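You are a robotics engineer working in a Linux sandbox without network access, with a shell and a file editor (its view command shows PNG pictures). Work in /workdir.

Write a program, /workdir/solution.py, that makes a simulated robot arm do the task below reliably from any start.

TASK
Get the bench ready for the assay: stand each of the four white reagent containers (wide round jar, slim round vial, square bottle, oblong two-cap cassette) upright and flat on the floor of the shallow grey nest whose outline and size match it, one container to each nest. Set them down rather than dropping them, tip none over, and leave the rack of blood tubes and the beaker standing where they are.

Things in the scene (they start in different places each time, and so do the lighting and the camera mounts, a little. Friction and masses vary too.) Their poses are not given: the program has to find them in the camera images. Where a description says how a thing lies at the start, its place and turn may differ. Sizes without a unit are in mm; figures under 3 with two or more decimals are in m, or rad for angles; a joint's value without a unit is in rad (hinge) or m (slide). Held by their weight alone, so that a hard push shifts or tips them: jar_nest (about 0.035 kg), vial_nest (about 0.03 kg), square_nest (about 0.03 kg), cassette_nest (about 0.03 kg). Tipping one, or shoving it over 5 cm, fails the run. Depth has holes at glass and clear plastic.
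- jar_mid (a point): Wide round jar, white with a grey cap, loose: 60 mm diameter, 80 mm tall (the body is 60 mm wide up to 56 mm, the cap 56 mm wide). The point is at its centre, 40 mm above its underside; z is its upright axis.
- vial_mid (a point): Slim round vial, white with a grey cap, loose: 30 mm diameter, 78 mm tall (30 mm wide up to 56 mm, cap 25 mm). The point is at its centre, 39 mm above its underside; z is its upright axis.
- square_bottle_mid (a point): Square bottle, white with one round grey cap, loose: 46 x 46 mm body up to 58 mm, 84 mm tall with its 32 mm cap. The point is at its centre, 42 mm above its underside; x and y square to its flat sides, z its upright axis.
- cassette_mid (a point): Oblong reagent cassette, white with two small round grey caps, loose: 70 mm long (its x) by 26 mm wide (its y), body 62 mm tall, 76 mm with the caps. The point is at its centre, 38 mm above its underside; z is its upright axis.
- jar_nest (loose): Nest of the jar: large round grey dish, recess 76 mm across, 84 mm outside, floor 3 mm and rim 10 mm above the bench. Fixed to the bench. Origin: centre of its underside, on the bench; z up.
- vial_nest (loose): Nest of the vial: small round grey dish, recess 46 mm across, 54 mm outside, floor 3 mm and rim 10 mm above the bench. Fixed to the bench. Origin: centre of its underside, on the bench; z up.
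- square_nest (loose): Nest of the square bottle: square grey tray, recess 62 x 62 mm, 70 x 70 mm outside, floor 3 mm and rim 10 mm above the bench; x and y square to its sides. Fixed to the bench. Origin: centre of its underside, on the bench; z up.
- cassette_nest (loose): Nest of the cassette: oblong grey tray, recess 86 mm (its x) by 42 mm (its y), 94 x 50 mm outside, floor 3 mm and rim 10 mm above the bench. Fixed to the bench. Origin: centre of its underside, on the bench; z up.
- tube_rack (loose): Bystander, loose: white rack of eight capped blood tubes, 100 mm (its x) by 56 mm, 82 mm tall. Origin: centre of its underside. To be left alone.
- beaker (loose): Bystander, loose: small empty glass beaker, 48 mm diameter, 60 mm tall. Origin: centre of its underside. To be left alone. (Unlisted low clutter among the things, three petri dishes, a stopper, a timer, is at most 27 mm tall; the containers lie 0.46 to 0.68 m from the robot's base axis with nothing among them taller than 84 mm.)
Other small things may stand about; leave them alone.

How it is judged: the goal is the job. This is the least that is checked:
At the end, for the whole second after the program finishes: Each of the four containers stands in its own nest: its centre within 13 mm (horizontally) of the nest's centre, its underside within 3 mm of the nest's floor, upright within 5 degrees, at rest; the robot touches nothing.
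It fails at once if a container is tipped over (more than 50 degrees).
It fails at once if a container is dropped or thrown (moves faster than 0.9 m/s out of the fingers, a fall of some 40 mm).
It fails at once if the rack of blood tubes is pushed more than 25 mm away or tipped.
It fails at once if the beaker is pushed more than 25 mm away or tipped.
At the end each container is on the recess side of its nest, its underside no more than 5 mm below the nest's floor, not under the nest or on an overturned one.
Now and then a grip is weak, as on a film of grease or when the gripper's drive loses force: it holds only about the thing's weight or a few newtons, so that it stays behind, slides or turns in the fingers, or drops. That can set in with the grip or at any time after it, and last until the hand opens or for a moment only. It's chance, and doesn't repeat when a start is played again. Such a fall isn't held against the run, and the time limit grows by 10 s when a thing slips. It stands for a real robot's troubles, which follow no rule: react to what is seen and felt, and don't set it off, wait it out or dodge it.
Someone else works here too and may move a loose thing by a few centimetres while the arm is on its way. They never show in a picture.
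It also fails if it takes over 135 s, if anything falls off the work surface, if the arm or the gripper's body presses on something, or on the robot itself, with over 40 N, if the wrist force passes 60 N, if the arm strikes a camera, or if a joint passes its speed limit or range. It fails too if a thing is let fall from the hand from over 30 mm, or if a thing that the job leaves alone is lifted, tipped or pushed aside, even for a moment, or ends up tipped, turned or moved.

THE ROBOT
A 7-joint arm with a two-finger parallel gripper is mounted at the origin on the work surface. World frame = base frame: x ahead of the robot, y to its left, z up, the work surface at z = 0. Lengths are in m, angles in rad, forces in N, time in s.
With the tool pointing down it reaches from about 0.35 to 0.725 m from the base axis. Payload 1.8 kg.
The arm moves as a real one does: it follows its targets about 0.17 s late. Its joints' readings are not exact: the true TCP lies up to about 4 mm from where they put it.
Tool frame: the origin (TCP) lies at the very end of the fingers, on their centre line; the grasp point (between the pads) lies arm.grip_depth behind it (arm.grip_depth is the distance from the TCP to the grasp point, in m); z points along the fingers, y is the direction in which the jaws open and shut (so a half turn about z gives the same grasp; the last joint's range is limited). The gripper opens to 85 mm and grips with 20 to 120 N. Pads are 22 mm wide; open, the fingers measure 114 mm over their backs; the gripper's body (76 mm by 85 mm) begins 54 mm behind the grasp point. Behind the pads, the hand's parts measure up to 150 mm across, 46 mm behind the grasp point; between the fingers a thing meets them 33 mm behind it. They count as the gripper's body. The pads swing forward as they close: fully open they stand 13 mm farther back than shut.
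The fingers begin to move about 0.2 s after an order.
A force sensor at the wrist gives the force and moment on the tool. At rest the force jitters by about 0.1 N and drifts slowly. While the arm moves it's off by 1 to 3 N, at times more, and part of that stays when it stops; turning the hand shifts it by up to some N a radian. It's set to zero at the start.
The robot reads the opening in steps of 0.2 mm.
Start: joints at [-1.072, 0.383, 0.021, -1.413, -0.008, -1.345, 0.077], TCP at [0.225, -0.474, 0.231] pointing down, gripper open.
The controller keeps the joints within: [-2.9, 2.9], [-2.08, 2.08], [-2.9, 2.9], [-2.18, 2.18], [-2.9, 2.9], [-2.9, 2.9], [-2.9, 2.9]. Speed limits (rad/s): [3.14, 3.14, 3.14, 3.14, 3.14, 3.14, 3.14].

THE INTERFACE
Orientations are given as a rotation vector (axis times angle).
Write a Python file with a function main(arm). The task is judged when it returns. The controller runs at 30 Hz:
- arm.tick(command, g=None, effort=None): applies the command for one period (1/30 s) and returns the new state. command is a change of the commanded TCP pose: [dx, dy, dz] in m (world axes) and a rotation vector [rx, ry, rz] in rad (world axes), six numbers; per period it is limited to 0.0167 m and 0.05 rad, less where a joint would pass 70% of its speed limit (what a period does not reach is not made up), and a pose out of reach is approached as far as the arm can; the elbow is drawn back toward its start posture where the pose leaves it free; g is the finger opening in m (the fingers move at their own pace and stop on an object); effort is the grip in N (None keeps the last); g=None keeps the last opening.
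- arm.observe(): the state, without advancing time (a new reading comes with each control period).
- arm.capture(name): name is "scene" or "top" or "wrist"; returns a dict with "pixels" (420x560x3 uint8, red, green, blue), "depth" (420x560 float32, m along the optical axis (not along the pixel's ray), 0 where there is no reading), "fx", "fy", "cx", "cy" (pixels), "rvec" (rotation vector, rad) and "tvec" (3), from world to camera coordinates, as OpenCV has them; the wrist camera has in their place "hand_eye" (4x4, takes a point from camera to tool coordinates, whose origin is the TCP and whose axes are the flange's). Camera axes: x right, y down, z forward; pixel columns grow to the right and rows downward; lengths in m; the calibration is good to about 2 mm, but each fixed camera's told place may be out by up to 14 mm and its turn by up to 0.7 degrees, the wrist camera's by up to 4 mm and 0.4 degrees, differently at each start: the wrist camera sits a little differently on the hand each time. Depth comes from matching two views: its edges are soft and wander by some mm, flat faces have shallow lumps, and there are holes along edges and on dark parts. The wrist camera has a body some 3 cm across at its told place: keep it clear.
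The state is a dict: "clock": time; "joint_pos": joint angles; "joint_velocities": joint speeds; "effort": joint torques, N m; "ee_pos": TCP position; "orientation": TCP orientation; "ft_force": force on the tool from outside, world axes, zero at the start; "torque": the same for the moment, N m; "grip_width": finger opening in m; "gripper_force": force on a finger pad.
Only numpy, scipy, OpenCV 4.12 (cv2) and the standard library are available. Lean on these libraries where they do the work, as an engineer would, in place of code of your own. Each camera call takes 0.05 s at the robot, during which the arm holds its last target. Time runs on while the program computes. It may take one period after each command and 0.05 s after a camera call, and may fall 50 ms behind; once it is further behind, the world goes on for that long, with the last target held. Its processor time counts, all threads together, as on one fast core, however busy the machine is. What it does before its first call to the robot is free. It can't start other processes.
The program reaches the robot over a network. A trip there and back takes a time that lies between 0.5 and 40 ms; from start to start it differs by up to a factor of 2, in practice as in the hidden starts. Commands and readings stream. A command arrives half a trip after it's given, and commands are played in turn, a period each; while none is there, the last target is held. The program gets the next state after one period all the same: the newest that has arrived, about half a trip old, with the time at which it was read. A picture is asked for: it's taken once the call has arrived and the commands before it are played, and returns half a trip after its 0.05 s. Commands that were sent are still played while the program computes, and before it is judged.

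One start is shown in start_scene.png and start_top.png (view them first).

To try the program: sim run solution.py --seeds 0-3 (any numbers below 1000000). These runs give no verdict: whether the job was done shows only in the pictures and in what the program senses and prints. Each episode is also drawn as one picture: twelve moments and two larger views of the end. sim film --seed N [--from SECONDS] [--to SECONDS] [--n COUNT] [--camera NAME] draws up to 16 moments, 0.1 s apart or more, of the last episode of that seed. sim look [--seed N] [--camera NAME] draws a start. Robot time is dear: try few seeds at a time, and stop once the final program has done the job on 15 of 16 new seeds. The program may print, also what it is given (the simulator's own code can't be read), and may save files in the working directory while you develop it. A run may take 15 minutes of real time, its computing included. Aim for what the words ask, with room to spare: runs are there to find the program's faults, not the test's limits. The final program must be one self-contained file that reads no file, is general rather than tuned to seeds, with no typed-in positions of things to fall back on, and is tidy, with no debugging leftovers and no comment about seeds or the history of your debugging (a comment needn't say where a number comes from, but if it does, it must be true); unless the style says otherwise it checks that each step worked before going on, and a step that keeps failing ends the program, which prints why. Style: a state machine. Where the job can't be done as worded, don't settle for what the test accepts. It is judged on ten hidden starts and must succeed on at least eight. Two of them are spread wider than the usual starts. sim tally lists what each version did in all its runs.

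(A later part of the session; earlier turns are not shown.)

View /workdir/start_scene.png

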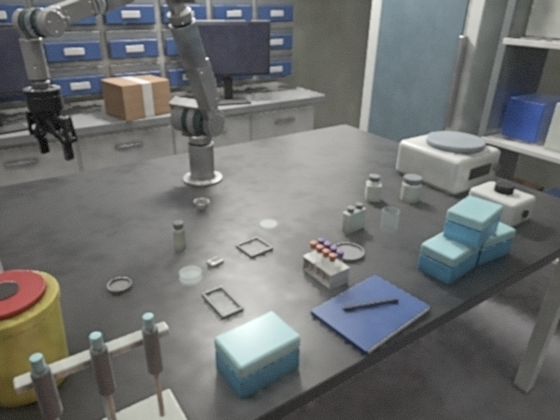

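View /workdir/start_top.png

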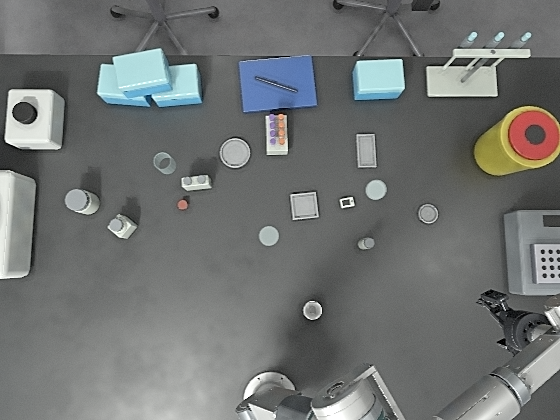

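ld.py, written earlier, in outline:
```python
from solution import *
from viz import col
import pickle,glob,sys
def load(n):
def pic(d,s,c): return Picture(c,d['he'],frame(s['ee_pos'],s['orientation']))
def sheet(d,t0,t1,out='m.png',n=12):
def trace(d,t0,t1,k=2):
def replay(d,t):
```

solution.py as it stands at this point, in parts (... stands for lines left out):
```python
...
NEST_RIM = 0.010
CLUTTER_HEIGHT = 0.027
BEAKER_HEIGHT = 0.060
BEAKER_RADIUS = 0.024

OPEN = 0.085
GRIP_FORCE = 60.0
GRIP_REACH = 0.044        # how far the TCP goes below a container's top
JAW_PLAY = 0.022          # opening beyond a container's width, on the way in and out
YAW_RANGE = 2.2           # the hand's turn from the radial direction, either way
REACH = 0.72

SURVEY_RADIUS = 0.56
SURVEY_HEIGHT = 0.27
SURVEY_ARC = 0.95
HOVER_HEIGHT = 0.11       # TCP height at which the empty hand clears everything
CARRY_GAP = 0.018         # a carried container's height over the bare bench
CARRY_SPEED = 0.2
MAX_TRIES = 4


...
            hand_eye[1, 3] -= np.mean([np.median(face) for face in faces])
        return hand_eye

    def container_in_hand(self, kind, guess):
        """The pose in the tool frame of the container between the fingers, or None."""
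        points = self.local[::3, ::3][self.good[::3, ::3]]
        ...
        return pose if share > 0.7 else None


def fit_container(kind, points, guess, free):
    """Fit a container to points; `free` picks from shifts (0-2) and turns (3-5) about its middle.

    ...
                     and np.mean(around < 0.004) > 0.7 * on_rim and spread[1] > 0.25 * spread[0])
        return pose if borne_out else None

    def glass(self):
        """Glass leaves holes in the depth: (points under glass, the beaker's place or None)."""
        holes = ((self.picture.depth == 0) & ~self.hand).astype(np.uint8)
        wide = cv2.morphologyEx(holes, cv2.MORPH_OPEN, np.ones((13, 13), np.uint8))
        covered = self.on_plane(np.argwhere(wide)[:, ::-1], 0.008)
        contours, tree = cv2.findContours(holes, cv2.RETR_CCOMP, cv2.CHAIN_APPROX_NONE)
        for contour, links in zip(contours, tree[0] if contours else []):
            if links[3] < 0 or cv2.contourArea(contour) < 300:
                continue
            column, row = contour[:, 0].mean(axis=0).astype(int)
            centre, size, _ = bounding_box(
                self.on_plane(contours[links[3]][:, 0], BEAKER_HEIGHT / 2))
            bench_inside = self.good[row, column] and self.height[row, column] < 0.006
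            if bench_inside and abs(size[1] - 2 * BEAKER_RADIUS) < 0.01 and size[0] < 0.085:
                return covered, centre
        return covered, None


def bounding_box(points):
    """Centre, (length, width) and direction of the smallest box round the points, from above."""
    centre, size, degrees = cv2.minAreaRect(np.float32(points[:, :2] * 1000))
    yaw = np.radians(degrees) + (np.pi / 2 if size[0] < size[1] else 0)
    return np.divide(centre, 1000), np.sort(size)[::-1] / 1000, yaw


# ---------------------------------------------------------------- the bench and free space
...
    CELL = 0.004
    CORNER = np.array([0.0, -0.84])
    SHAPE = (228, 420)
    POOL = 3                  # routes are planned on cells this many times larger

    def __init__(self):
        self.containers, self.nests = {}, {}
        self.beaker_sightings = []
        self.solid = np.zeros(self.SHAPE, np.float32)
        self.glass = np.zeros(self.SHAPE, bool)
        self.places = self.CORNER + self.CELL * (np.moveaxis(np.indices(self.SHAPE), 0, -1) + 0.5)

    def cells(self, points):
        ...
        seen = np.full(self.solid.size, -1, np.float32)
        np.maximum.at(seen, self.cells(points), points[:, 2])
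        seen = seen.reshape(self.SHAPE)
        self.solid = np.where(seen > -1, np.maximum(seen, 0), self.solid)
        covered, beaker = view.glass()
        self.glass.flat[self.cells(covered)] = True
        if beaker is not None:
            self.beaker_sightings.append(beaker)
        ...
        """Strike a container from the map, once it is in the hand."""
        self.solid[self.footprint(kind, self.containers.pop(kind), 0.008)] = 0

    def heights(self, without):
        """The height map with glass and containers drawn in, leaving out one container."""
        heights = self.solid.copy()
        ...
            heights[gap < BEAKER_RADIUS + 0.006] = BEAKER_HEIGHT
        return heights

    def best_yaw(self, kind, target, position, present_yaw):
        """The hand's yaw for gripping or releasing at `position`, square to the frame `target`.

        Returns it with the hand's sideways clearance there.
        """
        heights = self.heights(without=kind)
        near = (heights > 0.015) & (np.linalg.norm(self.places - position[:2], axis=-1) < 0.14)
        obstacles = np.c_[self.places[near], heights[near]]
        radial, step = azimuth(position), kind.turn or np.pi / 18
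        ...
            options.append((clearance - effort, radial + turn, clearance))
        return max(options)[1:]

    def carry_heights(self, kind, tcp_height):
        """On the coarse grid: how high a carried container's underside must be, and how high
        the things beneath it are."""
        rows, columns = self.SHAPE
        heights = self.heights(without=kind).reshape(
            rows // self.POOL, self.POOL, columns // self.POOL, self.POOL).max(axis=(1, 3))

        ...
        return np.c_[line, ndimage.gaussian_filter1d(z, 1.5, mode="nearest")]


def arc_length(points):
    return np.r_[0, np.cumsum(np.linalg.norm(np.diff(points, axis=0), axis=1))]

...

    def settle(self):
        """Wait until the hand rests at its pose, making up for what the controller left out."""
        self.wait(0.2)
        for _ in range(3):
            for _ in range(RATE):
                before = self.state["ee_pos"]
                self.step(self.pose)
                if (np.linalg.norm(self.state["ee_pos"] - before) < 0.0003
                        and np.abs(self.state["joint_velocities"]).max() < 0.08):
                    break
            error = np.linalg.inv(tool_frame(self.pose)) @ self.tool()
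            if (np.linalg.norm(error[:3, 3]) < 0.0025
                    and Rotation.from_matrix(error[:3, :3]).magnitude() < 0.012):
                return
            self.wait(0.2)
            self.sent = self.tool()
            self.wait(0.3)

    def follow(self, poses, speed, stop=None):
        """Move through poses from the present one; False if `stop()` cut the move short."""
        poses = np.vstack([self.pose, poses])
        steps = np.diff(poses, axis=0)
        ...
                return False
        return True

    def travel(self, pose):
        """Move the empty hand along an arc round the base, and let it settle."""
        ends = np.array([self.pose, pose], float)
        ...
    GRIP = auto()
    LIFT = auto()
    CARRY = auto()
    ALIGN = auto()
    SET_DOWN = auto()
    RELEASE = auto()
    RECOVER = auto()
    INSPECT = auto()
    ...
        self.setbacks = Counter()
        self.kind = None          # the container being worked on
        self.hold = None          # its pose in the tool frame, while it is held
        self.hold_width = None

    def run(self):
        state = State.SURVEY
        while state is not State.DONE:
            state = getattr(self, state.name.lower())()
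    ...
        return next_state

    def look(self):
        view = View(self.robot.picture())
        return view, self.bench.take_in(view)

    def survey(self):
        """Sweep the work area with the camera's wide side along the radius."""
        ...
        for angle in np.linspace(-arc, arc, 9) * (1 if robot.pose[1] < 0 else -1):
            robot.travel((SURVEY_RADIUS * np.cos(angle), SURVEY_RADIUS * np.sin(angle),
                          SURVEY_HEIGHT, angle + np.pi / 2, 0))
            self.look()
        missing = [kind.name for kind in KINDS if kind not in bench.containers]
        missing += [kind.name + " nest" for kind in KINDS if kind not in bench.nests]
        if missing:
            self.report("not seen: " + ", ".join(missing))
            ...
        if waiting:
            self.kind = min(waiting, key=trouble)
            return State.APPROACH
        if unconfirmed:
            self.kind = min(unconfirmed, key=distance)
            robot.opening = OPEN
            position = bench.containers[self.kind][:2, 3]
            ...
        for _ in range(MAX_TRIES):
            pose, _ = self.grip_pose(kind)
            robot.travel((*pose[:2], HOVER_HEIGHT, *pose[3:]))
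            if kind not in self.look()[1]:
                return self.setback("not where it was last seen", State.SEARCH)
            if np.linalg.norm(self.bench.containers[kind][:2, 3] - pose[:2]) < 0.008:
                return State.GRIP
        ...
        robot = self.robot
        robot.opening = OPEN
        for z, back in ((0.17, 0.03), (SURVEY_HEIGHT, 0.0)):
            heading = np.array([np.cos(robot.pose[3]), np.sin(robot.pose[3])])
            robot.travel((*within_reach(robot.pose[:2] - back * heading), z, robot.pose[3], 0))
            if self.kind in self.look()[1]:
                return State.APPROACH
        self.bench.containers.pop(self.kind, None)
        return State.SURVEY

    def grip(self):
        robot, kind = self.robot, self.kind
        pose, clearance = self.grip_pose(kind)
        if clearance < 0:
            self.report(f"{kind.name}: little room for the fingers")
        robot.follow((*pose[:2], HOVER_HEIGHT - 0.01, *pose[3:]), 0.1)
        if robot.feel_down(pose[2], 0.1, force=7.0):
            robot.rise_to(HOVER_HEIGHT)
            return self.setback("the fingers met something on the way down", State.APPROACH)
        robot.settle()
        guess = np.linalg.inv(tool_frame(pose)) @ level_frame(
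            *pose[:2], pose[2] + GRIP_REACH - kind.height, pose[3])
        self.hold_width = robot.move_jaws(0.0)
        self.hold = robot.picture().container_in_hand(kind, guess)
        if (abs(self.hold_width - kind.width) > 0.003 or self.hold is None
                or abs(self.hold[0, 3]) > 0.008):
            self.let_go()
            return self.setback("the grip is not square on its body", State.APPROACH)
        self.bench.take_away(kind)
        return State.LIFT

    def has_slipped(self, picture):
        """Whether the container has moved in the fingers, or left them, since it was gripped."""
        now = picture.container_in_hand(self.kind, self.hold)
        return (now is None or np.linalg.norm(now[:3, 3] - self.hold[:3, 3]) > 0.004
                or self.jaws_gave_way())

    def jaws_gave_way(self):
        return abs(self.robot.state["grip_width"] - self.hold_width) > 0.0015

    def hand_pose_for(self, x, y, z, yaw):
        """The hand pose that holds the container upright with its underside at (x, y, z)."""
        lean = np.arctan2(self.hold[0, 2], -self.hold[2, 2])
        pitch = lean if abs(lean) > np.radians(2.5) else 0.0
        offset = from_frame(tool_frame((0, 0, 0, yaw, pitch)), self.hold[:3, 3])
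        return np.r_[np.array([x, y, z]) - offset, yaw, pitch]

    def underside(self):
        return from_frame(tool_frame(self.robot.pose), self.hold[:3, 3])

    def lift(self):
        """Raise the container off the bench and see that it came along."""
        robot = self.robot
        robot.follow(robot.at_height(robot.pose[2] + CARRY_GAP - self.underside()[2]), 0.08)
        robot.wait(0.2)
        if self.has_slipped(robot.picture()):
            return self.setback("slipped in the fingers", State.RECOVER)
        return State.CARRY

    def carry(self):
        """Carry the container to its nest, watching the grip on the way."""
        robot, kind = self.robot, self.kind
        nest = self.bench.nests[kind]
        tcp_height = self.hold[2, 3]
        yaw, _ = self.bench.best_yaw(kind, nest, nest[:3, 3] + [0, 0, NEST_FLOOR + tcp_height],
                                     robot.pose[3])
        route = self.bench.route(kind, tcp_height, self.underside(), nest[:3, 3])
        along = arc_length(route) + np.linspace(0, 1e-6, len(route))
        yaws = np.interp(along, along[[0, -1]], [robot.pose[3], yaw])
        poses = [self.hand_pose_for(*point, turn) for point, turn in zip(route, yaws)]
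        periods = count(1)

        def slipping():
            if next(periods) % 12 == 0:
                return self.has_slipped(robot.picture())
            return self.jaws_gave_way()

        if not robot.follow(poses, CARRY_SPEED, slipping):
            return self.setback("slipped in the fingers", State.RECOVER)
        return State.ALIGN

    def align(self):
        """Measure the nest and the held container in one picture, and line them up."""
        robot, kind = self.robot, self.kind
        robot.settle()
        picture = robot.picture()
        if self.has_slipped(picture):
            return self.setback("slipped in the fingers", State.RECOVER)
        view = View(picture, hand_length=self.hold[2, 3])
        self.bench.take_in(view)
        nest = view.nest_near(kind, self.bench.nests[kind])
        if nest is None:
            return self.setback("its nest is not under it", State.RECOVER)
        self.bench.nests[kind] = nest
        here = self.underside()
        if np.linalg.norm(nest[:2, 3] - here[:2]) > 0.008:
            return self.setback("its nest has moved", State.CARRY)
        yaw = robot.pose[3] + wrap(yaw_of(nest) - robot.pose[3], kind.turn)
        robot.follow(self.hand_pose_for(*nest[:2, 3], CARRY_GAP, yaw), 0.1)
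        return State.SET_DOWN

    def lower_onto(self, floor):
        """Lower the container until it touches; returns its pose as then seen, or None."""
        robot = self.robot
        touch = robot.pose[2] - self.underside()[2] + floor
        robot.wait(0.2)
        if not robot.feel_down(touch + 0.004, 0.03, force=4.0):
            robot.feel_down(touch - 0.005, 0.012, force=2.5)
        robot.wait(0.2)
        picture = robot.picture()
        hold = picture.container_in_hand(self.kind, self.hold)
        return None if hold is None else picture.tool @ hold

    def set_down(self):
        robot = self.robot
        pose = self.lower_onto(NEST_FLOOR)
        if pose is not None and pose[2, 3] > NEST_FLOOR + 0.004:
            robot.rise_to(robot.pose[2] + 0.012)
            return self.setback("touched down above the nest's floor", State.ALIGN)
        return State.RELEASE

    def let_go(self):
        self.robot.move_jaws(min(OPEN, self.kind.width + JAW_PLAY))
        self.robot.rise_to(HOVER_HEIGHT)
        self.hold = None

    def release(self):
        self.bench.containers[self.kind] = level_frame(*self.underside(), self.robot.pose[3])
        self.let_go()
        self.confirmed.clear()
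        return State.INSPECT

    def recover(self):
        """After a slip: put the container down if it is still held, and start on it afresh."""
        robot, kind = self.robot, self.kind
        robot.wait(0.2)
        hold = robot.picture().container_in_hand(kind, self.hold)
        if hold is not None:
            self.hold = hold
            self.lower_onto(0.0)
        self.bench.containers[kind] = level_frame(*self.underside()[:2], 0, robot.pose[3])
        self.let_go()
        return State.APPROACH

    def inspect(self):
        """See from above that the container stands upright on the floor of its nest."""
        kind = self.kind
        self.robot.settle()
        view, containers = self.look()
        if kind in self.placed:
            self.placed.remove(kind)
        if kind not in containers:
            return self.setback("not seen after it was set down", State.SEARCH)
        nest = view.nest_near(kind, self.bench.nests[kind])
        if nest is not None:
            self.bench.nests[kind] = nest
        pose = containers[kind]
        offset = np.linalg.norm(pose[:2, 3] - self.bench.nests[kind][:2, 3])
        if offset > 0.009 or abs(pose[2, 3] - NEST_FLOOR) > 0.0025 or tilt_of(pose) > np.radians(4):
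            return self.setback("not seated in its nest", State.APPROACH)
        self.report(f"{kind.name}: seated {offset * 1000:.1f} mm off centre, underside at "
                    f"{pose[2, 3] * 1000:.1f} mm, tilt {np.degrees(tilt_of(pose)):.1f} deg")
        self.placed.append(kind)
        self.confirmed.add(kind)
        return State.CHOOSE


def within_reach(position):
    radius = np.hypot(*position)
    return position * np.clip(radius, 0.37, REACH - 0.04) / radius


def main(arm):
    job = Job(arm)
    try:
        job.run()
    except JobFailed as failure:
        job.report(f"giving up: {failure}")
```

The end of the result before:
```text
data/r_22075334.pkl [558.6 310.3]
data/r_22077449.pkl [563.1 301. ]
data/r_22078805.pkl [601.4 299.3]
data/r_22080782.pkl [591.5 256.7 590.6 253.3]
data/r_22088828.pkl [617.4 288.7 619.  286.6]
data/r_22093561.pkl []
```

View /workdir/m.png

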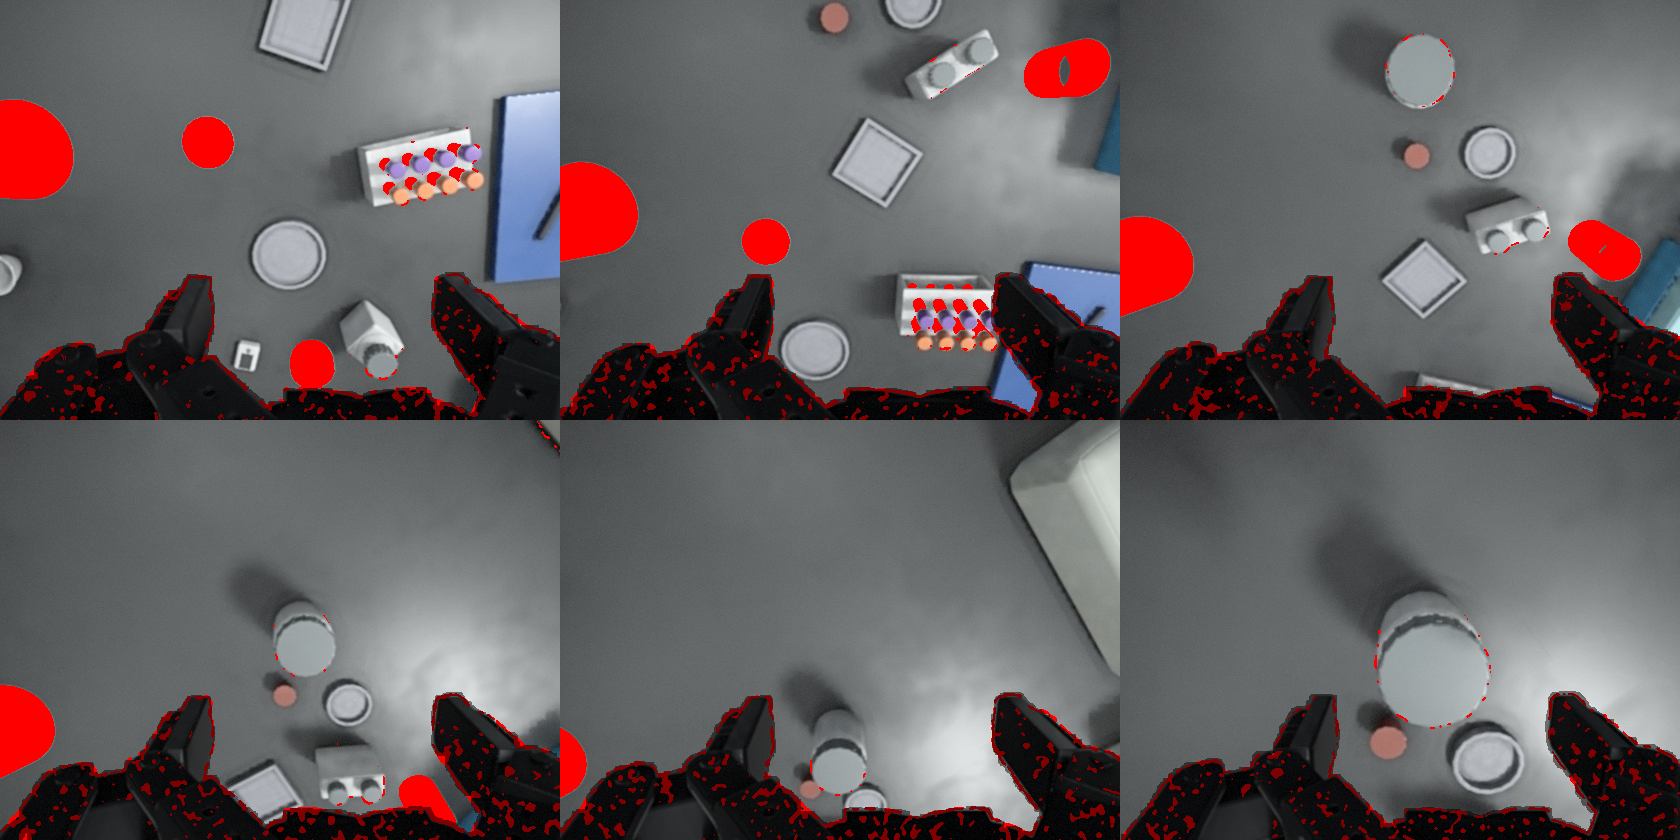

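```bash
cd /workdir; cp solution.py v1.py; python3 - <<'E'
s=open('solution.py').read()
def rep(a,b):
    global s
    assert s.count(a)==1,(s.count(a),a)
    s=s.replace(a,b)
def between(a,b,new):
    global s
    assert s.count(a)==1,a
    i=s.index(a);j=s.index(b,i);s=s[:i]+new+s[j:]

rep("BEAKER_RADIUS = 0.024\n","BEAKER_RADIUS = 0.024\nSTRAY = 0.025             # extra berth for a loose container that may have been moved unseen\n")
rep("REACH = 0.72\n","REACH = (0.36, 0.71)      # distances from the base axis within which routes are planned\n")
rep("CARRY_SPEED = 0.2\n","CARRY_SPEED = 0.18\nSAFE_HEIGHT = 0.10        # a carried container's height at which it clears everything\nRECHECK_UNTIL = 120.0     # no time is spent on second looks after this\n")

between("    def container_in_hand(","def fit_container(",'''    def container_in_hand(self, kind, guess, grip_width):
        """The pose in the tool frame of the container between the fingers, or None.

        Flat pads let it slide and pitch, so those are searched widely before the fit.
        """
        points = self.local[::3, ::3][self.good[::3, ::3]]
        x, y, z = points.T
        above_bench = from_frame(self.tool, points)[:, 2] > NEST_RIM + 0.003
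        points = points[above_bench & (np.abs(y) < grip_width / 2 - 0.0015)
                        & (np.abs(x) < 0.06) & (z > -0.056) & (z < kind.height)]
        if len(points) < 60:
            return None
        sample = thin(points, 120)

        def cost(pose):
            return np.minimum(np.abs(kind.surface_distance(into_frame(pose, sample))), 0.008).mean()

        starts = [guess]
        if cost(guess) > 0.0009:
            starts += [frame((0, 0, 0), (0, pitch, 0)) @ frame((0, 0, depth), (np.pi, 0, 0))
                       for pitch in np.linspace(-0.6, 0.6, 9)
                       for depth in kind.height - np.linspace(0.002, 0.05, 9)]
        fits = [fit_container(kind, thin(points, 300), start, (0, 2, 4))
                for start in sorted(starts, key=cost)[:3]]
        pose, share = min(fits, key=lambda fit: cost(fit[0]))
        return pose if share > 0.7 else None


''')

between("    def glass(self):","def bounding_box(",'''    def glass(self):
        """Glass leaves holes in the depth: (points under glass, the beaker's place or None)."""
        holes = ((self.picture.depth == 0) & ~self.hand).astype(np.uint8)
        wide = cv2.morphologyEx(holes, cv2.MORPH_OPEN, np.ones((13, 13), np.uint8))
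        covered = self.on_plane(np.argwhere(wide)[:, ::-1], 0.008)
        cut_off = np.pad(self.hand[1:-1, 1:-1], 1, constant_values=True).astype(np.uint8)
        cut_off = cv2.dilate(cut_off, np.ones((3, 3), np.uint8))
        for contour in cv2.findContours(holes, cv2.RETR_EXTERNAL, cv2.CHAIN_APPROX_NONE)[0]:
            pixels = contour[:, 0]
            if cv2.contourArea(contour) < 1000 or cut_off[pixels[:, 1], pixels[:, 0]].any():
                continue
            centre, (length, width), _ = bounding_box(self.on_plane(pixels, BEAKER_HEIGHT / 2))
            # From above the beaker is a ring with bench inside; from the side, drawn out.
            eye = self.camera[:3, 3]
            stretch = BEAKER_HEIGHT * np.linalg.norm(centre - eye[:2]) / (eye[2] - BEAKER_HEIGHT / 2)
            column, row = pixels.mean(axis=0).astype(int)
            ring = self.good[row, column] and self.height[row, column] < 0.006
            drawn_out = stretch > 0.025 and abs(length - 2 * BEAKER_RADIUS - stretch) < 0.006
            if abs(width - 2 * BEAKER_RADIUS - 0.002) < 0.007 and (ring or drawn_out):
                return covered, centre
        return covered, None


''')

rep("        self.glass = np.zeros(self.SHAPE, bool)\n","        self.glass = np.zeros(self.SHAPE, bool)     # cells that have lain behind glass\n        self.seen = np.zeros(self.SHAPE, bool)      # cells that have given a depth reading\n")
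rep("        self.solid = np.where(seen > -1, np.maximum(seen, 0), self.solid)\n","        self.solid = np.where(seen > -1, np.maximum(seen, 0), self.solid)\n        self.seen |= seen > -1\n")
between("    def heights(self, without):","    def best_yaw(",'''    def glass_heights(self):
        """Heights for the glass things: dishes are low, anything larger is taken to be tall."""
        glass = cv2.dilate((self.glass & ~self.seen).astype(np.uint8), disc(1))
        _, label, stats, _ = cv2.connectedComponentsWithStats(glass)
        large = stats[:, cv2.CC_STAT_AREA] * self.CELL ** 2 > 0.07 ** 2
        small_height = CLUTTER_HEIGHT if self.beaker_sightings else BEAKER_HEIGHT
        heights = glass * np.where(large, 2 * BEAKER_HEIGHT, small_height)[label]
        if self.beaker_sightings:
            gap = np.linalg.norm(self.places - np.median(self.beaker_sightings, axis=0), axis=-1)
            heights[gap < BEAKER_RADIUS + 0.005] = BEAKER_HEIGHT
        return heights

    def heights(self, without, doubtful=()):
        """The height map with glass and containers drawn in, leaving out one container.

        The `doubtful` containers are drawn wider.
        """
        heights = self.solid.copy()
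        if without in self.containers:
            heights[self.footprint(without, self.containers[without], 0.008)] = 0
        for kind, pose in self.containers.items():
            if kind is not without:
                body = self.footprint(kind, pose, STRAY if kind in doubtful else 0)
                top = kind.height if kind in doubtful else kind.shoulder
                heights[body] = np.maximum(heights[body], pose[2, 3] + top)
        return np.maximum(heights, self.glass_heights())

''')
rep("def best_yaw(self, kind, target, position, present_yaw):","def best_yaw(self, kind, target, position, present_yaw, doubtful=()):")
rep("        heights = self.heights(without=kind)\n        near","        heights = self.heights(kind, doubtful)\n        near")
between("    def carry_heights(","def arc_length(",'''
class Terrain:
    """The bench as it appears to a carried container, on a coarser grid."""
    POOL = 3
    CELL = Bench.CELL * POOL

    def __init__(self, bench, kind, tcp_height, doubtful=()):
        rows, columns = Bench.SHAPE
        heights = bench.heights(kind, doubtful).reshape(
            rows // self.POOL, self.POOL, columns // self.POOL, self.POOL).max(axis=(1, 3))

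        def highest_within(radius):
            return cv2.dilate(heights, disc((radius + 0.004) / self.CELL))

        self.places = bench.places[self.POOL // 2::self.POOL, self.POOL // 2::self.POOL]
        radius = np.linalg.norm(self.places, axis=-1)
        self.in_reach = (radius > REACH[0]) & (radius < REACH[1])
        beneath = highest_within(kind.radius)
        self.bare = beneath < 0.007
        # The least height of the container's underside, for its own sake and for the hand's.
        self.need = np.where(beneath > NEST_RIM + 0.003, beneath + 0.012, CARRY_GAP)
        for cx, cy, hx, hy, up in hand_boxes(kind.width):
            top = highest_within(np.hypot(abs(cx) + hx, abs(cy) + hy))
            self.need = np.maximum(self.need, top + 0.010 - tcp_height - up)

    def free_place(self, position):
        """The nearest place to `position` at which the container can be stood and let go."""
        free = self.places[self.bare & self.in_reach & (self.need < CARRY_GAP + 0.01)]
        gaps = np.linalg.norm(free - position[:2], axis=1)
        return position[:2] if gaps.min() < self.CELL else free[gaps.argmin()]

    def route(self, start, goal):
        """Points (x, y, height of underside) along which to carry the container.

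        The route goes round things rather than over them, so that a container that slips
        has only a short way to fall, onto bare bench.
        """
        climb = self.need - CARRY_GAP
        cost = (1 + climb / 0.015 + cv2.dilate(climb, disc(0.03 / self.CELL)) / 0.05
                + 3 * ~self.bare + 100 * ~self.in_reach)
        index = np.arange(cost.size).reshape(cost.shape)
        steps = ((0, 1), (1, 0), (1, 1), (1, -1))
        tails = np.tile(index[1:-1, 1:-1].ravel(), len(steps))
        heads = np.concatenate([np.roll(index, step, (0, 1))[1:-1, 1:-1].ravel() for step in steps])
        places = self.places.reshape(-1, 2)
        weights = ((cost.flat[tails] + cost.flat[heads])
                   * np.linalg.norm(places[tails] - places[heads], axis=1))
        graph = sparse.csr_matrix((weights, (tails, heads)), shape=(cost.size, cost.size))
        first, last = (np.linalg.norm(places - end[:2], axis=1).argmin() for end in (start, goal))
        onward = dijkstra(graph, directed=False, indices=last, return_predecessors=True)[1]
        nodes = [first]
        while nodes[-1] != last:
            nodes.append(onward[nodes[-1]])
        line = resample(np.vstack([start[:2], places[nodes[1:-1]], goal[:2]]), 0.004)
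        inner = ndimage.gaussian_filter1d(line, 4, axis=0, mode="nearest")
        line = resample(np.vstack([start[:2], inner[1:-1], goal[:2]]), 0.004)
        z = self.need[tuple(((line - Bench.CORNER) / self.CELL).astype(int).T)]
        along = arc_length(line)
        z = (z - np.maximum(np.abs(along - along[:, None]) - 0.008, 0)).max(axis=1)
        return np.c_[line, ndimage.gaussian_filter1d(z, 1.5, mode="nearest")]


def resample(points, spacing):
    along = arc_length(points)
    even = np.linspace(0, along[-1], int(along[-1] / spacing) + 2)
    return np.column_stack([np.interp(even, along, column) for column in points.T])


''')
rep("    POOL = 3                  # routes are planned on cells this many times larger\n","")

rep('''            self.wait(0.2)
            self.sent = self.tool()
            self.wait(0.3)
''','''            self.wait(0.2)
            goal = self.pose
            self.sent = self.tool()
            self.pose = np.r_[self.state["ee_pos"], goal[3:]]
            self.follow(goal, 0.08)
            self.wait(0.2)
''')
rep('''    def travel(self, pose):''','''    def halt(self):
        """Stop short, by taking back half of the way that the lagging arm has yet to go."""
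        self.step(np.r_[(self.pose[:3] + self.state["ee_pos"]) / 2, self.pose[3:]])

    def travel(self, pose):''')

rep("    ALIGN = auto()\n","    ALIGN = auto()\n    FIND_NEST = auto()\n")
rep("        self.hold_width = None\n","        self.hold_width = None\n        self.in_view = {}         # the containers in the latest look\n        self.nest_refound = False\n")
rep('''        view = View(self.robot.picture())
        return view, self.bench.take_in(view)
''','''        """Take a picture with the hand empty, and bring the bench up to date."""
        view = View(self.robot.picture())
        self.in_view = self.bench.take_in(view)
        return view
''')
rep("            if kind not in self.look()[1]:\n","            self.look()\n            if kind not in self.in_view:\n")
rep("            if self.kind in self.look()[1]:\n","            self.look()\n            if self.kind in self.in_view:\n")
rep("        if unconfirmed:\n",'        if unconfirmed and robot.state["clock"] < RECHECK_UNTIL:\n')
rep("            heading = np.array([np.cos(robot.pose[3]), np.sin(robot.pose[3])])\n            robot.travel((*within_reach(robot.pose[:2] - back * heading), z, robot.pose[3], 0))","            robot.travel((*behind(robot.pose, robot.pose[3], back), z, robot.pose[3], 0))")
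between("def within_reach(","def main(",'''def behind(position, yaw, distance):
    """A place for the TCP, well within reach, from which the camera looks ahead at `position`."""
    place = position[:2] - distance * np.array([np.cos(yaw), np.sin(yaw)])
    radius = np.hypot(*place)
    return place * np.clip(radius, REACH[0] + 0.02, REACH[1] - 0.03) / radius


''')
between("    def grip(self):","def behind(",'''    def grip(self):
        """Go down round the container, close, and check the width, the force and the picture."""
        robot, kind = self.robot, self.kind
        pose, _ = self.grip_pose(kind)
        robot.follow((*pose[:2], HOVER_HEIGHT - 0.01, *pose[3:]), 0.1)
        if robot.feel_down(pose[2], 0.1, force=7.0):
            robot.rise_to(HOVER_HEIGHT)
            return self.setback("the fingers met something on the way down", State.APPROACH)
        robot.settle()
        self.hold_width = robot.move_jaws(0.0)
        self.hold = frame((0, 0, kind.height - GRIP_REACH), (np.pi, 0, 0))
        if (not self.measure_hold() or abs(self.hold_width - kind.width) > 0.0035
                or abs(from_frame(self.hold, np.array([0, 0, kind.height / 2]))[0]) > 0.008):
            self.let_go()
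            return self.setback("the grip is not square on its body", State.APPROACH)
        self.bench.take_away(kind)
        self.nest_refound = False
        return State.LIFT

    def seen_in_hand(self, picture):
        return picture.container_in_hand(self.kind, self.hold, self.robot.state["grip_width"])

    def measure_hold(self):
        """Update the container's pose in the hand; False if it isn't between the fingers."""
        hold = self.seen_in_hand(self.robot.picture())
        if hold is not None:
            self.hold = hold
        return hold is not None

    def jaws_gave_way(self):
        state = self.robot.state
        return (abs(state["grip_width"] - self.hold_width) > 0.002
                or state["gripper_force"] < GRIP_FORCE / 3)

    def has_slipped(self, picture):
        """Whether the container has moved in the fingers, or left them, since it was measured."""
        now = self.seen_in_hand(picture)
        return (now is None or np.linalg.norm(now[:3, 3] - self.hold[:3, 3]) > 0.004
                or self.jaws_gave_way())

    def slip_watch(self):
        """A test to run every period: it feels for a slip each time, and looks now and then."""
        periods = count(1)
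        return lambda: self.jaws_gave_way() or (
            next(periods) % 6 == 0 and self.has_slipped(self.robot.picture()))

    def held_pose(self):
        return tool_frame(self.robot.pose) @ self.hold

    def underside(self):
        return self.held_pose()[:3, 3]

    def hand_pose_for(self, x, y, z, yaw):
        """The hand pose that holds the container upright with its underside at (x, y, z)."""
        lean = np.arctan2(self.hold[0, 2], -self.hold[2, 2])
        pitch = np.clip(lean, -0.6, 0.6) if abs(lean) > np.radians(2.5) else 0.0
        offset = from_frame(tool_frame((0, 0, 0, yaw, pitch)), self.hold[:3, 3])
        return np.r_[np.array([x, y, z]) - offset, yaw, pitch]

    def lift(self):
        """Raise the container off the bench and see that it came along."""
        robot = self.robot
        raised = robot.at_height(robot.pose[2] + CARRY_GAP - self.underside()[2])
        if robot.follow(raised, 0.08, self.jaws_gave_way):
            robot.wait(0.2)
            if not self.has_slipped(robot.picture()):
                return State.CARRY
        return self.setback("slipped in the fingers", State.RECOVER)

    def carry_along(self, route, yaw, speed, stop=None):
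        """Take the held container along a route, turning to `yaw`; False if it was cut short
        by `stop()` or by a knock."""
        robot = self.robot
        yaws = np.linspace(robot.pose[3], yaw, len(route))
        poses = [self.hand_pose_for(*point, turn) for point, turn in zip(route, yaws)]
        rest = robot.state["ft_force"]

        def trouble():
            knocked = np.linalg.norm(robot.state["ft_force"] - rest) > 10
            return knocked or (stop is not None and stop())

        arrived = robot.follow(poses, speed, trouble)
        if not arrived:
            robot.halt()
        return arrived

    def carry(self):
        """Carry the container to its nest, watching the grip on the way."""
        kind, nest = self.kind, self.bench.nests[self.kind]
        doubtful = [other for other in KINDS if other not in [*self.placed, *self.in_view]]
        tcp_height = self.hold[2, 3]
        position = nest[:3, 3] + [0, 0, NEST_FLOOR + tcp_height]
        yaw, _ = self.bench.best_yaw(kind, nest, position, self.robot.pose[3])
        route = Terrain(self.bench, kind, tcp_height, doubtful).route(self.underside(), position)
        if not self.carry_along(route, yaw, CARRY_SPEED, self.slip_watch()):
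            return self.setback("slipped or was knocked on the way", State.RECOVER)
        return State.ALIGN

    def look_for_nest(self, picture):
        """Update the bench from a picture taken with the container in hand; whether it shows
        the nest."""
        view = View(picture, hand_length=self.hold[2, 3])
        self.bench.take_in(view)
        return self.update_nest(view)

    def update_nest(self, view):
        nest = view.nest_near(self.kind, self.bench.nests[self.kind])
        if nest is not None:
            self.bench.nests[self.kind] = nest
        return nest is not None

    def align(self):
        """Measure the nest and the held container in one picture, and line them up."""
        robot, kind = self.robot, self.kind
        robot.settle()
        picture = robot.picture()
        if self.has_slipped(picture):
            return self.setback("slipped in the fingers", State.RECOVER)
        if not self.look_for_nest(picture) and not self.nest_refound:
            return self.setback("its nest is not under it", State.FIND_NEST)
        nest, here = self.bench.nests[kind], self.underside()
        if np.linalg.norm(nest[:2, 3] - here[:2]) > 0.008:
            return self.setback("its nest has moved", State.CARRY)
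        yaw = robot.pose[3] + wrap(yaw_of(nest) - robot.pose[3], kind.turn)
        route = [(*nest[:2, 3], max(CARRY_GAP, here[2] - 0.01)), (*nest[:2, 3], CARRY_GAP)]
        if not self.carry_along(route, yaw, 0.1, self.slip_watch()):
            return self.setback("slipped or was knocked on the way", State.RECOVER)
        return State.SET_DOWN

    def find_nest(self):
        """Draw up and back until the held container no longer hides the nest."""
        robot, here = self.robot, self.underside()
        route = [(*here[:2], SAFE_HEIGHT), (*behind(here, robot.pose[3], 0.05), SAFE_HEIGHT)]
        if not self.carry_along(route, robot.pose[3], CARRY_SPEED, self.slip_watch()):
            return self.setback("slipped or was knocked on the way", State.RECOVER)
        robot.settle()
        self.nest_refound = self.look_for_nest(robot.picture())
        if not self.nest_refound:
            return self.setback("its nest is not to be seen", State.FIND_NEST)
        return State.CARRY

    def stand_on(self, floor):
        """Hold the container upright and lower it until it touches; again if it then leans."""
        robot = self.robot
        for _ in range(3):
            x, y, z = self.underside()
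            if tilt_of(self.held_pose()) > np.radians(3):
                robot.follow(self.hand_pose_for(x, y, max(z, floor + 0.002), robot.pose[3]), 0.05)
            robot.wait(0.2)
            touch = robot.pose[2] - self.underside()[2] + floor
            if robot.pose[2] < touch + 0.005 or not robot.feel_down(touch + 0.004, 0.03, force=4.0):
                robot.feel_down(touch - 0.004, 0.012, force=2.5)
            robot.wait(0.2)
            if not self.measure_hold() or tilt_of(self.held_pose()) < np.radians(6):
                return

    def set_down(self):
        self.stand_on(NEST_FLOOR)
        if self.underside()[2] > NEST_FLOOR + 0.004:
            self.robot.rise_to(self.robot.pose[2] + 0.012)
            return self.setback("touched down above the nest's floor", State.ALIGN)
        return State.RELEASE

    def let_go(self):
        self.robot.move_jaws(min(OPEN, self.kind.width + JAW_PLAY))
        self.robot.rise_to(HOVER_HEIGHT)

    def release(self):
        self.bench.containers[self.kind] = self.held_pose()
        self.let_go()
        self.confirmed.clear()
        return State.INSPECT

    def recover(self):
        """After a slip: stand the container on something flat, let go and start on it afresh."""
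        robot, kind = self.robot, self.kind
        robot.wait(0.25)
        if self.measure_hold():
            if self.underside()[2] > NEST_FLOOR + 0.002 or tilt_of(self.held_pose()) > np.radians(6):
                self.put_down_nearby()
        elif robot.state["grip_width"] < 0.01:
            robot.rise_to(HOVER_HEIGHT)
        pose = self.bench.containers[kind] = level_frame(*self.underside()[:2], 0, robot.pose[3])
        self.let_go()
        in_nest = np.linalg.norm(pose[:2, 3] - self.bench.nests[kind][:2, 3]) < 0.009
        return State.INSPECT if in_nest else State.APPROACH

    def put_down_nearby(self):
        """Stand the container on bare bench or in its nest, whichever is nearer."""
        robot, kind = self.robot, self.kind
        here, nest = self.underside(), self.bench.nests[kind]
        terrain = Terrain(self.bench, kind, self.hold[2, 3])
        place, yaw, floor = terrain.free_place(here), robot.pose[3], 0.0
        if np.linalg.norm(nest[:2, 3] - here[:2]) < np.linalg.norm(place - here[:2]):
            place, yaw, floor = nest[:2, 3], yaw + wrap(yaw_of(nest) - yaw, kind.turn), NEST_FLOOR
        if np.linalg.norm(place - here[:2]) > 0.004 or abs(yaw - robot.pose[3]) > 0.05:
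            self.carry_along(terrain.route(here, place), yaw, 0.08)
            robot.wait(0.25)
            if not self.measure_hold():
                return
        self.stand_on(floor)

    def inspect(self):
        """See from above that the container stands upright on the floor of its nest."""
        kind = self.kind
        self.robot.settle()
        self.update_nest(self.look())
        if kind in self.placed:
            self.placed.remove(kind)
        if kind not in self.in_view:
            return self.setback("not seen after it was set down", State.SEARCH)
        pose = self.in_view[kind]
        offset = np.linalg.norm(pose[:2, 3] - self.bench.nests[kind][:2, 3])
        if offset > 0.009 or abs(pose[2, 3] - NEST_FLOOR) > 0.002 or tilt_of(pose) > np.radians(4):
            return self.setback("not seated in its nest", State.APPROACH)
        self.report(f"{kind.name}: seated {offset * 1000:.1f} mm off centre, underside at "
                    f"{pose[2, 3] * 1000:.1f} mm, tilt {np.degrees(tilt_of(pose)):.1f} deg")
        self.placed.append(kind)
        self.confirmed.add(kind)
        return State.CHOOSE


''')
rep("def best_yaw(self, kind, target, position, present_yaw, doubtful=()):","def best_yaw(self, kind, target, position, present_yaw):")
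rep("        heights = self.heights(kind, doubtful)\n        near","        heights = self.heights(kind)\n        near")
open('solution.py','w').write(s)
E
cat > t5.py <<'E'
from ld import *
import time
ims=[]
for f in sorted(glob.glob('data/r_*.pkl'))[-6:]:
    d=load(f[7:-4]);b=replay(d,15);print(f,np.array(b.beaker_sightings).ravel()*1e3)
    tr=[]
    for k in KINDS:
        t=time.process_time()
        r=Terrain(b,k,k.height-.044,KINDS).route(b.containers[k][:3,3],b.nests[k][:3,3]);print('  ',k.name,'z',r[::max(1,len(r)//14),2]*1e3,'%.0f ms'%((time.process_time()-t)*1e3));tr.append((r,(255,255,255)))
    ims.append(cv2.resize(draw(b,None,tr,None)[:,100:-100],None,fx=.62,fy=.62))
    prev=None;out=[]
    for s,c,e in d['pics']:
        st,_,n=e.partition(' ')
        if st in('grip','lift','carry','align','set_down','recover'):
            k=K[n]
            if st=='grip':prev=frame((0,0,k.height-.044),(np.pi,0,0))
            t=time.process_time();h=pic(d,s,c).container_in_hand(k,prev,s['grip_width']);t=time.process_time()-t
            if st=='grip':prev=h;out.append('\n    '+n)
            out.append('None' if h is None else '%s(%.1f %.1f %.1f|%d)'%(st[0],h[0,3]*1e3,h[2,3]*1e3,np.degrees(np.arctan2(h[0,2],-h[2,2])),t*1e3))
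    if f.endswith('782.pkl') or f.endswith('561.pkl'):print(*out)
cv2.imwrite('m.png',np.vstack([np.hstack(ims[i:i+2]) for i in(0,2,4)]))
j=Job.__new__(Job);j.hold=frame((0,0,0),(0,.3,0))@frame((0,0,.04),(np.pi,0,0));print(np.round(tool_frame(j.hand_pose_for(.5,.1,.02,.7))@j.hold,3).tolist())
E
OMP_NUM_THREADS=1 python3 t5.py
```

View /workdir/m.png

```text
data/r_22075334.pkl [558.6 310.3 557.2 305.7]
   jar z [49.7 41.5 22.7 18.  18.  18.  18.  18.  18.  18.  18.  18.  18.  18. ] 24 ms
   vial z [18.  18.  18.  18.  18.  18.  18.  18.  18.  18.  18.  18.  18.  18.  18.  21.7 33.8] 20 ms
   square bottle z [18.  18.  18.  18.  18.  18.  18.  18.  18.1 29.3 31.4 18.1 18.2 25.  24.9] 21 ms
   cassette z [18. 18. 18. 18. 18. 18. 18. 18. 18. 18. 18. 18. 18. 18. 18.] 21 ms
data/r_22077449.pkl [563.1 301.  563.8 299.6]
   jar z [18. 18. 18. 18. 18. 18. 18. 18. 18. 18. 18. 18. 18. 18. 18.] 23 ms
   vial z [18. 18. 18. 18. 18. 18. 18. 18. 18. 18. 18. 18. 18. 18. 18. 18. 18.] 23 ms
   square bottle z [18.  18.  18.  18.  18.  18.  18.  18.  18.  18.  18.  18.  27.2 38.2 18.1] 23 ms
   cassette z [18.  18.  18.  18.  30.8 22.2 33.9 19.2 18.  18.  18.  18.  18.  18.  18. ] 22 ms
data/r_22078805.pkl [601.4 299.3 600.2 295.9]
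   jar z [57.1 55.2 49.6 42.1 34.4 26.8 20.8 18.3 18.  18.  18.  18.  18.  18.  18. ] 20 ms
   vial z [18. 18. 18. 18. 18. 18. 18. 18. 18. 18. 18. 18. 18. 18. 18.] 22 ms
   square bottle z [24.4 18.  18.  18.  18.  25.  19.7 18.  18.  28.7 37.2 18.  18.  18.  18. ] 22 ms
   cassette z [18.  18.  38.1 20.1 18.  18.2 18.  18.  18.  18.  18.  18.  18.  18.  18. ] 22 ms
data/r_22080782.pkl [591.5 256.7 590.6 253.3 589.7 251.7]
   jar z [18. 18. 18. 18. 18. 18. 18. 18. 18. 18. 18. 18. 18. 18. 18. 18. 18.] 21 ms
   vial z [18. 18. 18. 18. 18. 18. 18. 18. 18. 18. 18. 18. 18. 18. 18.] 21 ms
   square bottle z [18.  18.  18.  18.  18.  18.  18.  18.  27.2 19.2 18.  18.  61.7 73.6 18.8] 21 ms
   cassette z [18.  18.  18.  18.  18.  18.  18.  36.7 18.  18.  18.  18.  18.  18.  18. ] 19 ms

    vial g(-1.2 33.8 0.6|6) l(-0.1 51.3 1.6|16) r(-0.9 51.8 2.4|17) r(-1.0 26.8 0.8|17) 
    vial g(-1.4 34.6 0.6|5) l(-1.7 34.6 0.9|4) c(-1.3 34.6 0.4|4) c(-1.4 34.6 0.7|4) c(-1.2 34.6 0.4|4) c(-1.5 34.6 0.7|4) c(-1.5 34.5 0.8|4) c(-1.4 34.6 0.7|4) c(-1.3 34.6 0.6|4) c(-1.5 34.6 0.8|4) a(-1.4 34.7 0.6|4) s(-1.3 34.5 0.6|4) 
    square bottle g(0.3 40.1 0.1|5) l(0.3 40.1 0.0|5) c(0.2 40.1 0.0|5) c(0.3 40.0 0.0|5) c(0.3 40.0 -0.1|5) c(0.4 40.0 -0.1|5) c(0.2 39.9 0.1|4) c(0.3 39.9 0.0|5) c(0.2 39.9 0.1|4) c(0.4 39.9 -0.1|5) c(0.1 39.9 0.2|5) c(0.4 40.0 0.0|4) c(0.3 40.0 0.0|5) c(0.2 40.0 0.1|5) a(0.2 40.1 0.2|4) s(0.2 40.0 0.2|4) 
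    cassette g(2.0 32.1 0.1|6) l(1.9 32.1 0.4|5) c(2.0 32.1 0.1|5) c(2.0 32.1 0.2|6) c(1.8 32.0 0.2|5) c(1.9 31.9 0.2|5) c(2.0 31.9 0.1|5) c(2.0 31.9 0.2|4) c(2.0 31.9 0.1|5) c(2.0 31.9 0.1|5) c(1.8 31.9 0.2|4) c(1.8 32.0 0.2|4) c(2.0 32.1 0.1|6) a(1.9 32.1 0.2|5) s(1.9 32.1 0.1|5) 
    jar g(1.4 35.8 0.3|6) l(1.6 35.9 -0.1|4) c(1.3 35.8 0.1|5) c(1.6 35.8 -0.1|5) a(1.5 35.8 -0.1|5) s(1.5 35.8 0.1|5)
data/r_22088828.pkl [619.  286.6 618.5 282.8]
   jar z [18.  18.  18.  18.  18.  18.  18.  18.  18.  18.  18.  19.9 28.8 40.4 49.8 52.  52. ] 21 ms
   vial z [18. 18. 18. 18. 18. 18. 18. 18. 18. 18. 18. 18. 18. 18. 18. 18.] 22 ms
   square bottle z [18.  18.  18.  18.  18.  18.  18.  18.  18.  34.2 54.2 90.  89.2 42.2 18. ] 22 ms
   cassette z [18. 18. 18. 18. 18. 18. 18. 18. 18. 18. 18. 18. 18. 18. 18. 18.] 21 ms
data/r_22093561.pkl [718.2 280.9 718.4 281.2]
   jar z [18. 18. 18. 18. 18. 18. 18. 18. 18. 18. 18. 18. 18. 18. 18. 18.] 21 ms
   vial z [18.  18.  18.  18.  18.  18.  18.  18.  18.1 37.1 18.4 18.  24.3 60.  79.5] 21 ms
   square bottle z [33.2 36.7 19.3 18.  18.  18.  18.  18.  18.  18.  18.  18.  19.7 40.1 64.  85.5] 21 ms
   cassette z [18.  18.  18.  18.  18.  38.8 56.  28.7 18.  18.  18.  18.  18.  18.  18. ] 22 ms

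    jar g(-1.8 37.2 -0.2|24) l(-1.9 37.3 0.0|6) c(-1.8 37.3 -0.1|6) c(-1.7 37.3 -0.2|6) c(-1.9 37.3 -0.0|5) c(-2.0 37.3 0.1|6) c(-1.9 37.4 0.1|6) c(-1.9 37.3 -0.0|5) c(-1.8 37.4 -0.1|7) a(-2.1 37.3 0.3|7) s(-1.7 37.3 -0.1|6) 
    square bottle g(0.6 38.4 -0.1|22) l(0.6 38.5 -0.2|5) c(0.6 38.5 -0.1|6) c(0.5 38.6 0.0|6) c(0.5 38.6 0.0|6) c(0.5 38.6 -0.0|6) c(0.5 38.7 0.0|6) c(0.4 38.7 0.1|6) c(0.5 38.6 -0.0|6) c(0.4 38.7 0.1|6) c(0.6 38.7 -0.1|6) c(0.6 38.6 -0.1|5) c(0.7 38.3 -0.2|6) a(0.5 38.4 -0.1|5) c(0.7 38.5 -0.2|5) c(0.8 38.5 -0.2|5) a(1.3 38.6 -0.7|19) s(1.2 38.3 0.6|21) 
    cassette g(0.0 32.4 -0.1|6) l(-0.0 32.5 -0.1|5) c(-0.0 32.5 -0.1|5) c(0.1 32.5 -0.3|5) c(-0.0 32.5 -0.2|6) c(0.0 32.4 -0.1|5) c(-0.0 32.4 -0.1|5) c(-0.0 32.3 -0.1|4) c(-0.1 32.3 -0.1|5) c(-0.0 32.3 -0.0|5) c(0.1 32.3 -0.2|4) c(-0.1 32.3 -0.1|5) c(-0.0 32.3 -0.1|6) c(-0.0 32.4 -0.1|6) c(0.1 32.5 -0.2|5) a(0.0 32.5 -0.2|5) s(-0.0 32.4 -0.1|5) 
    vial g(-0.4 34.6 0.7|6) l(-0.3 34.7 0.5|5) c(-0.6 34.6 0.9|5) c(-0.4 34.6 0.6|5) c(-0.4 34.6 0.6|5) c(-0.3 34.6 0.6|5) c(-0.4 34.6 0.6|6) c(-0.6 34.6 0.8|6) c(-0.5 34.6 0.7|6) c(-0.4 34.7 0.6|6) c(0.7 34.8 -0.4|6) c(-0.5 34.7 0.6|5) a(-0.5 34.8 0.6|5) s(-0.5 34.8 0.7|5)
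[[0.765, -0.644, -0.0, 0.5], [0.644, 0.765, 0.0, 0.1], [0.0, -0.0, 1.0, 0.02], [0.0, 0.0, 0.0, 1.0]]
```

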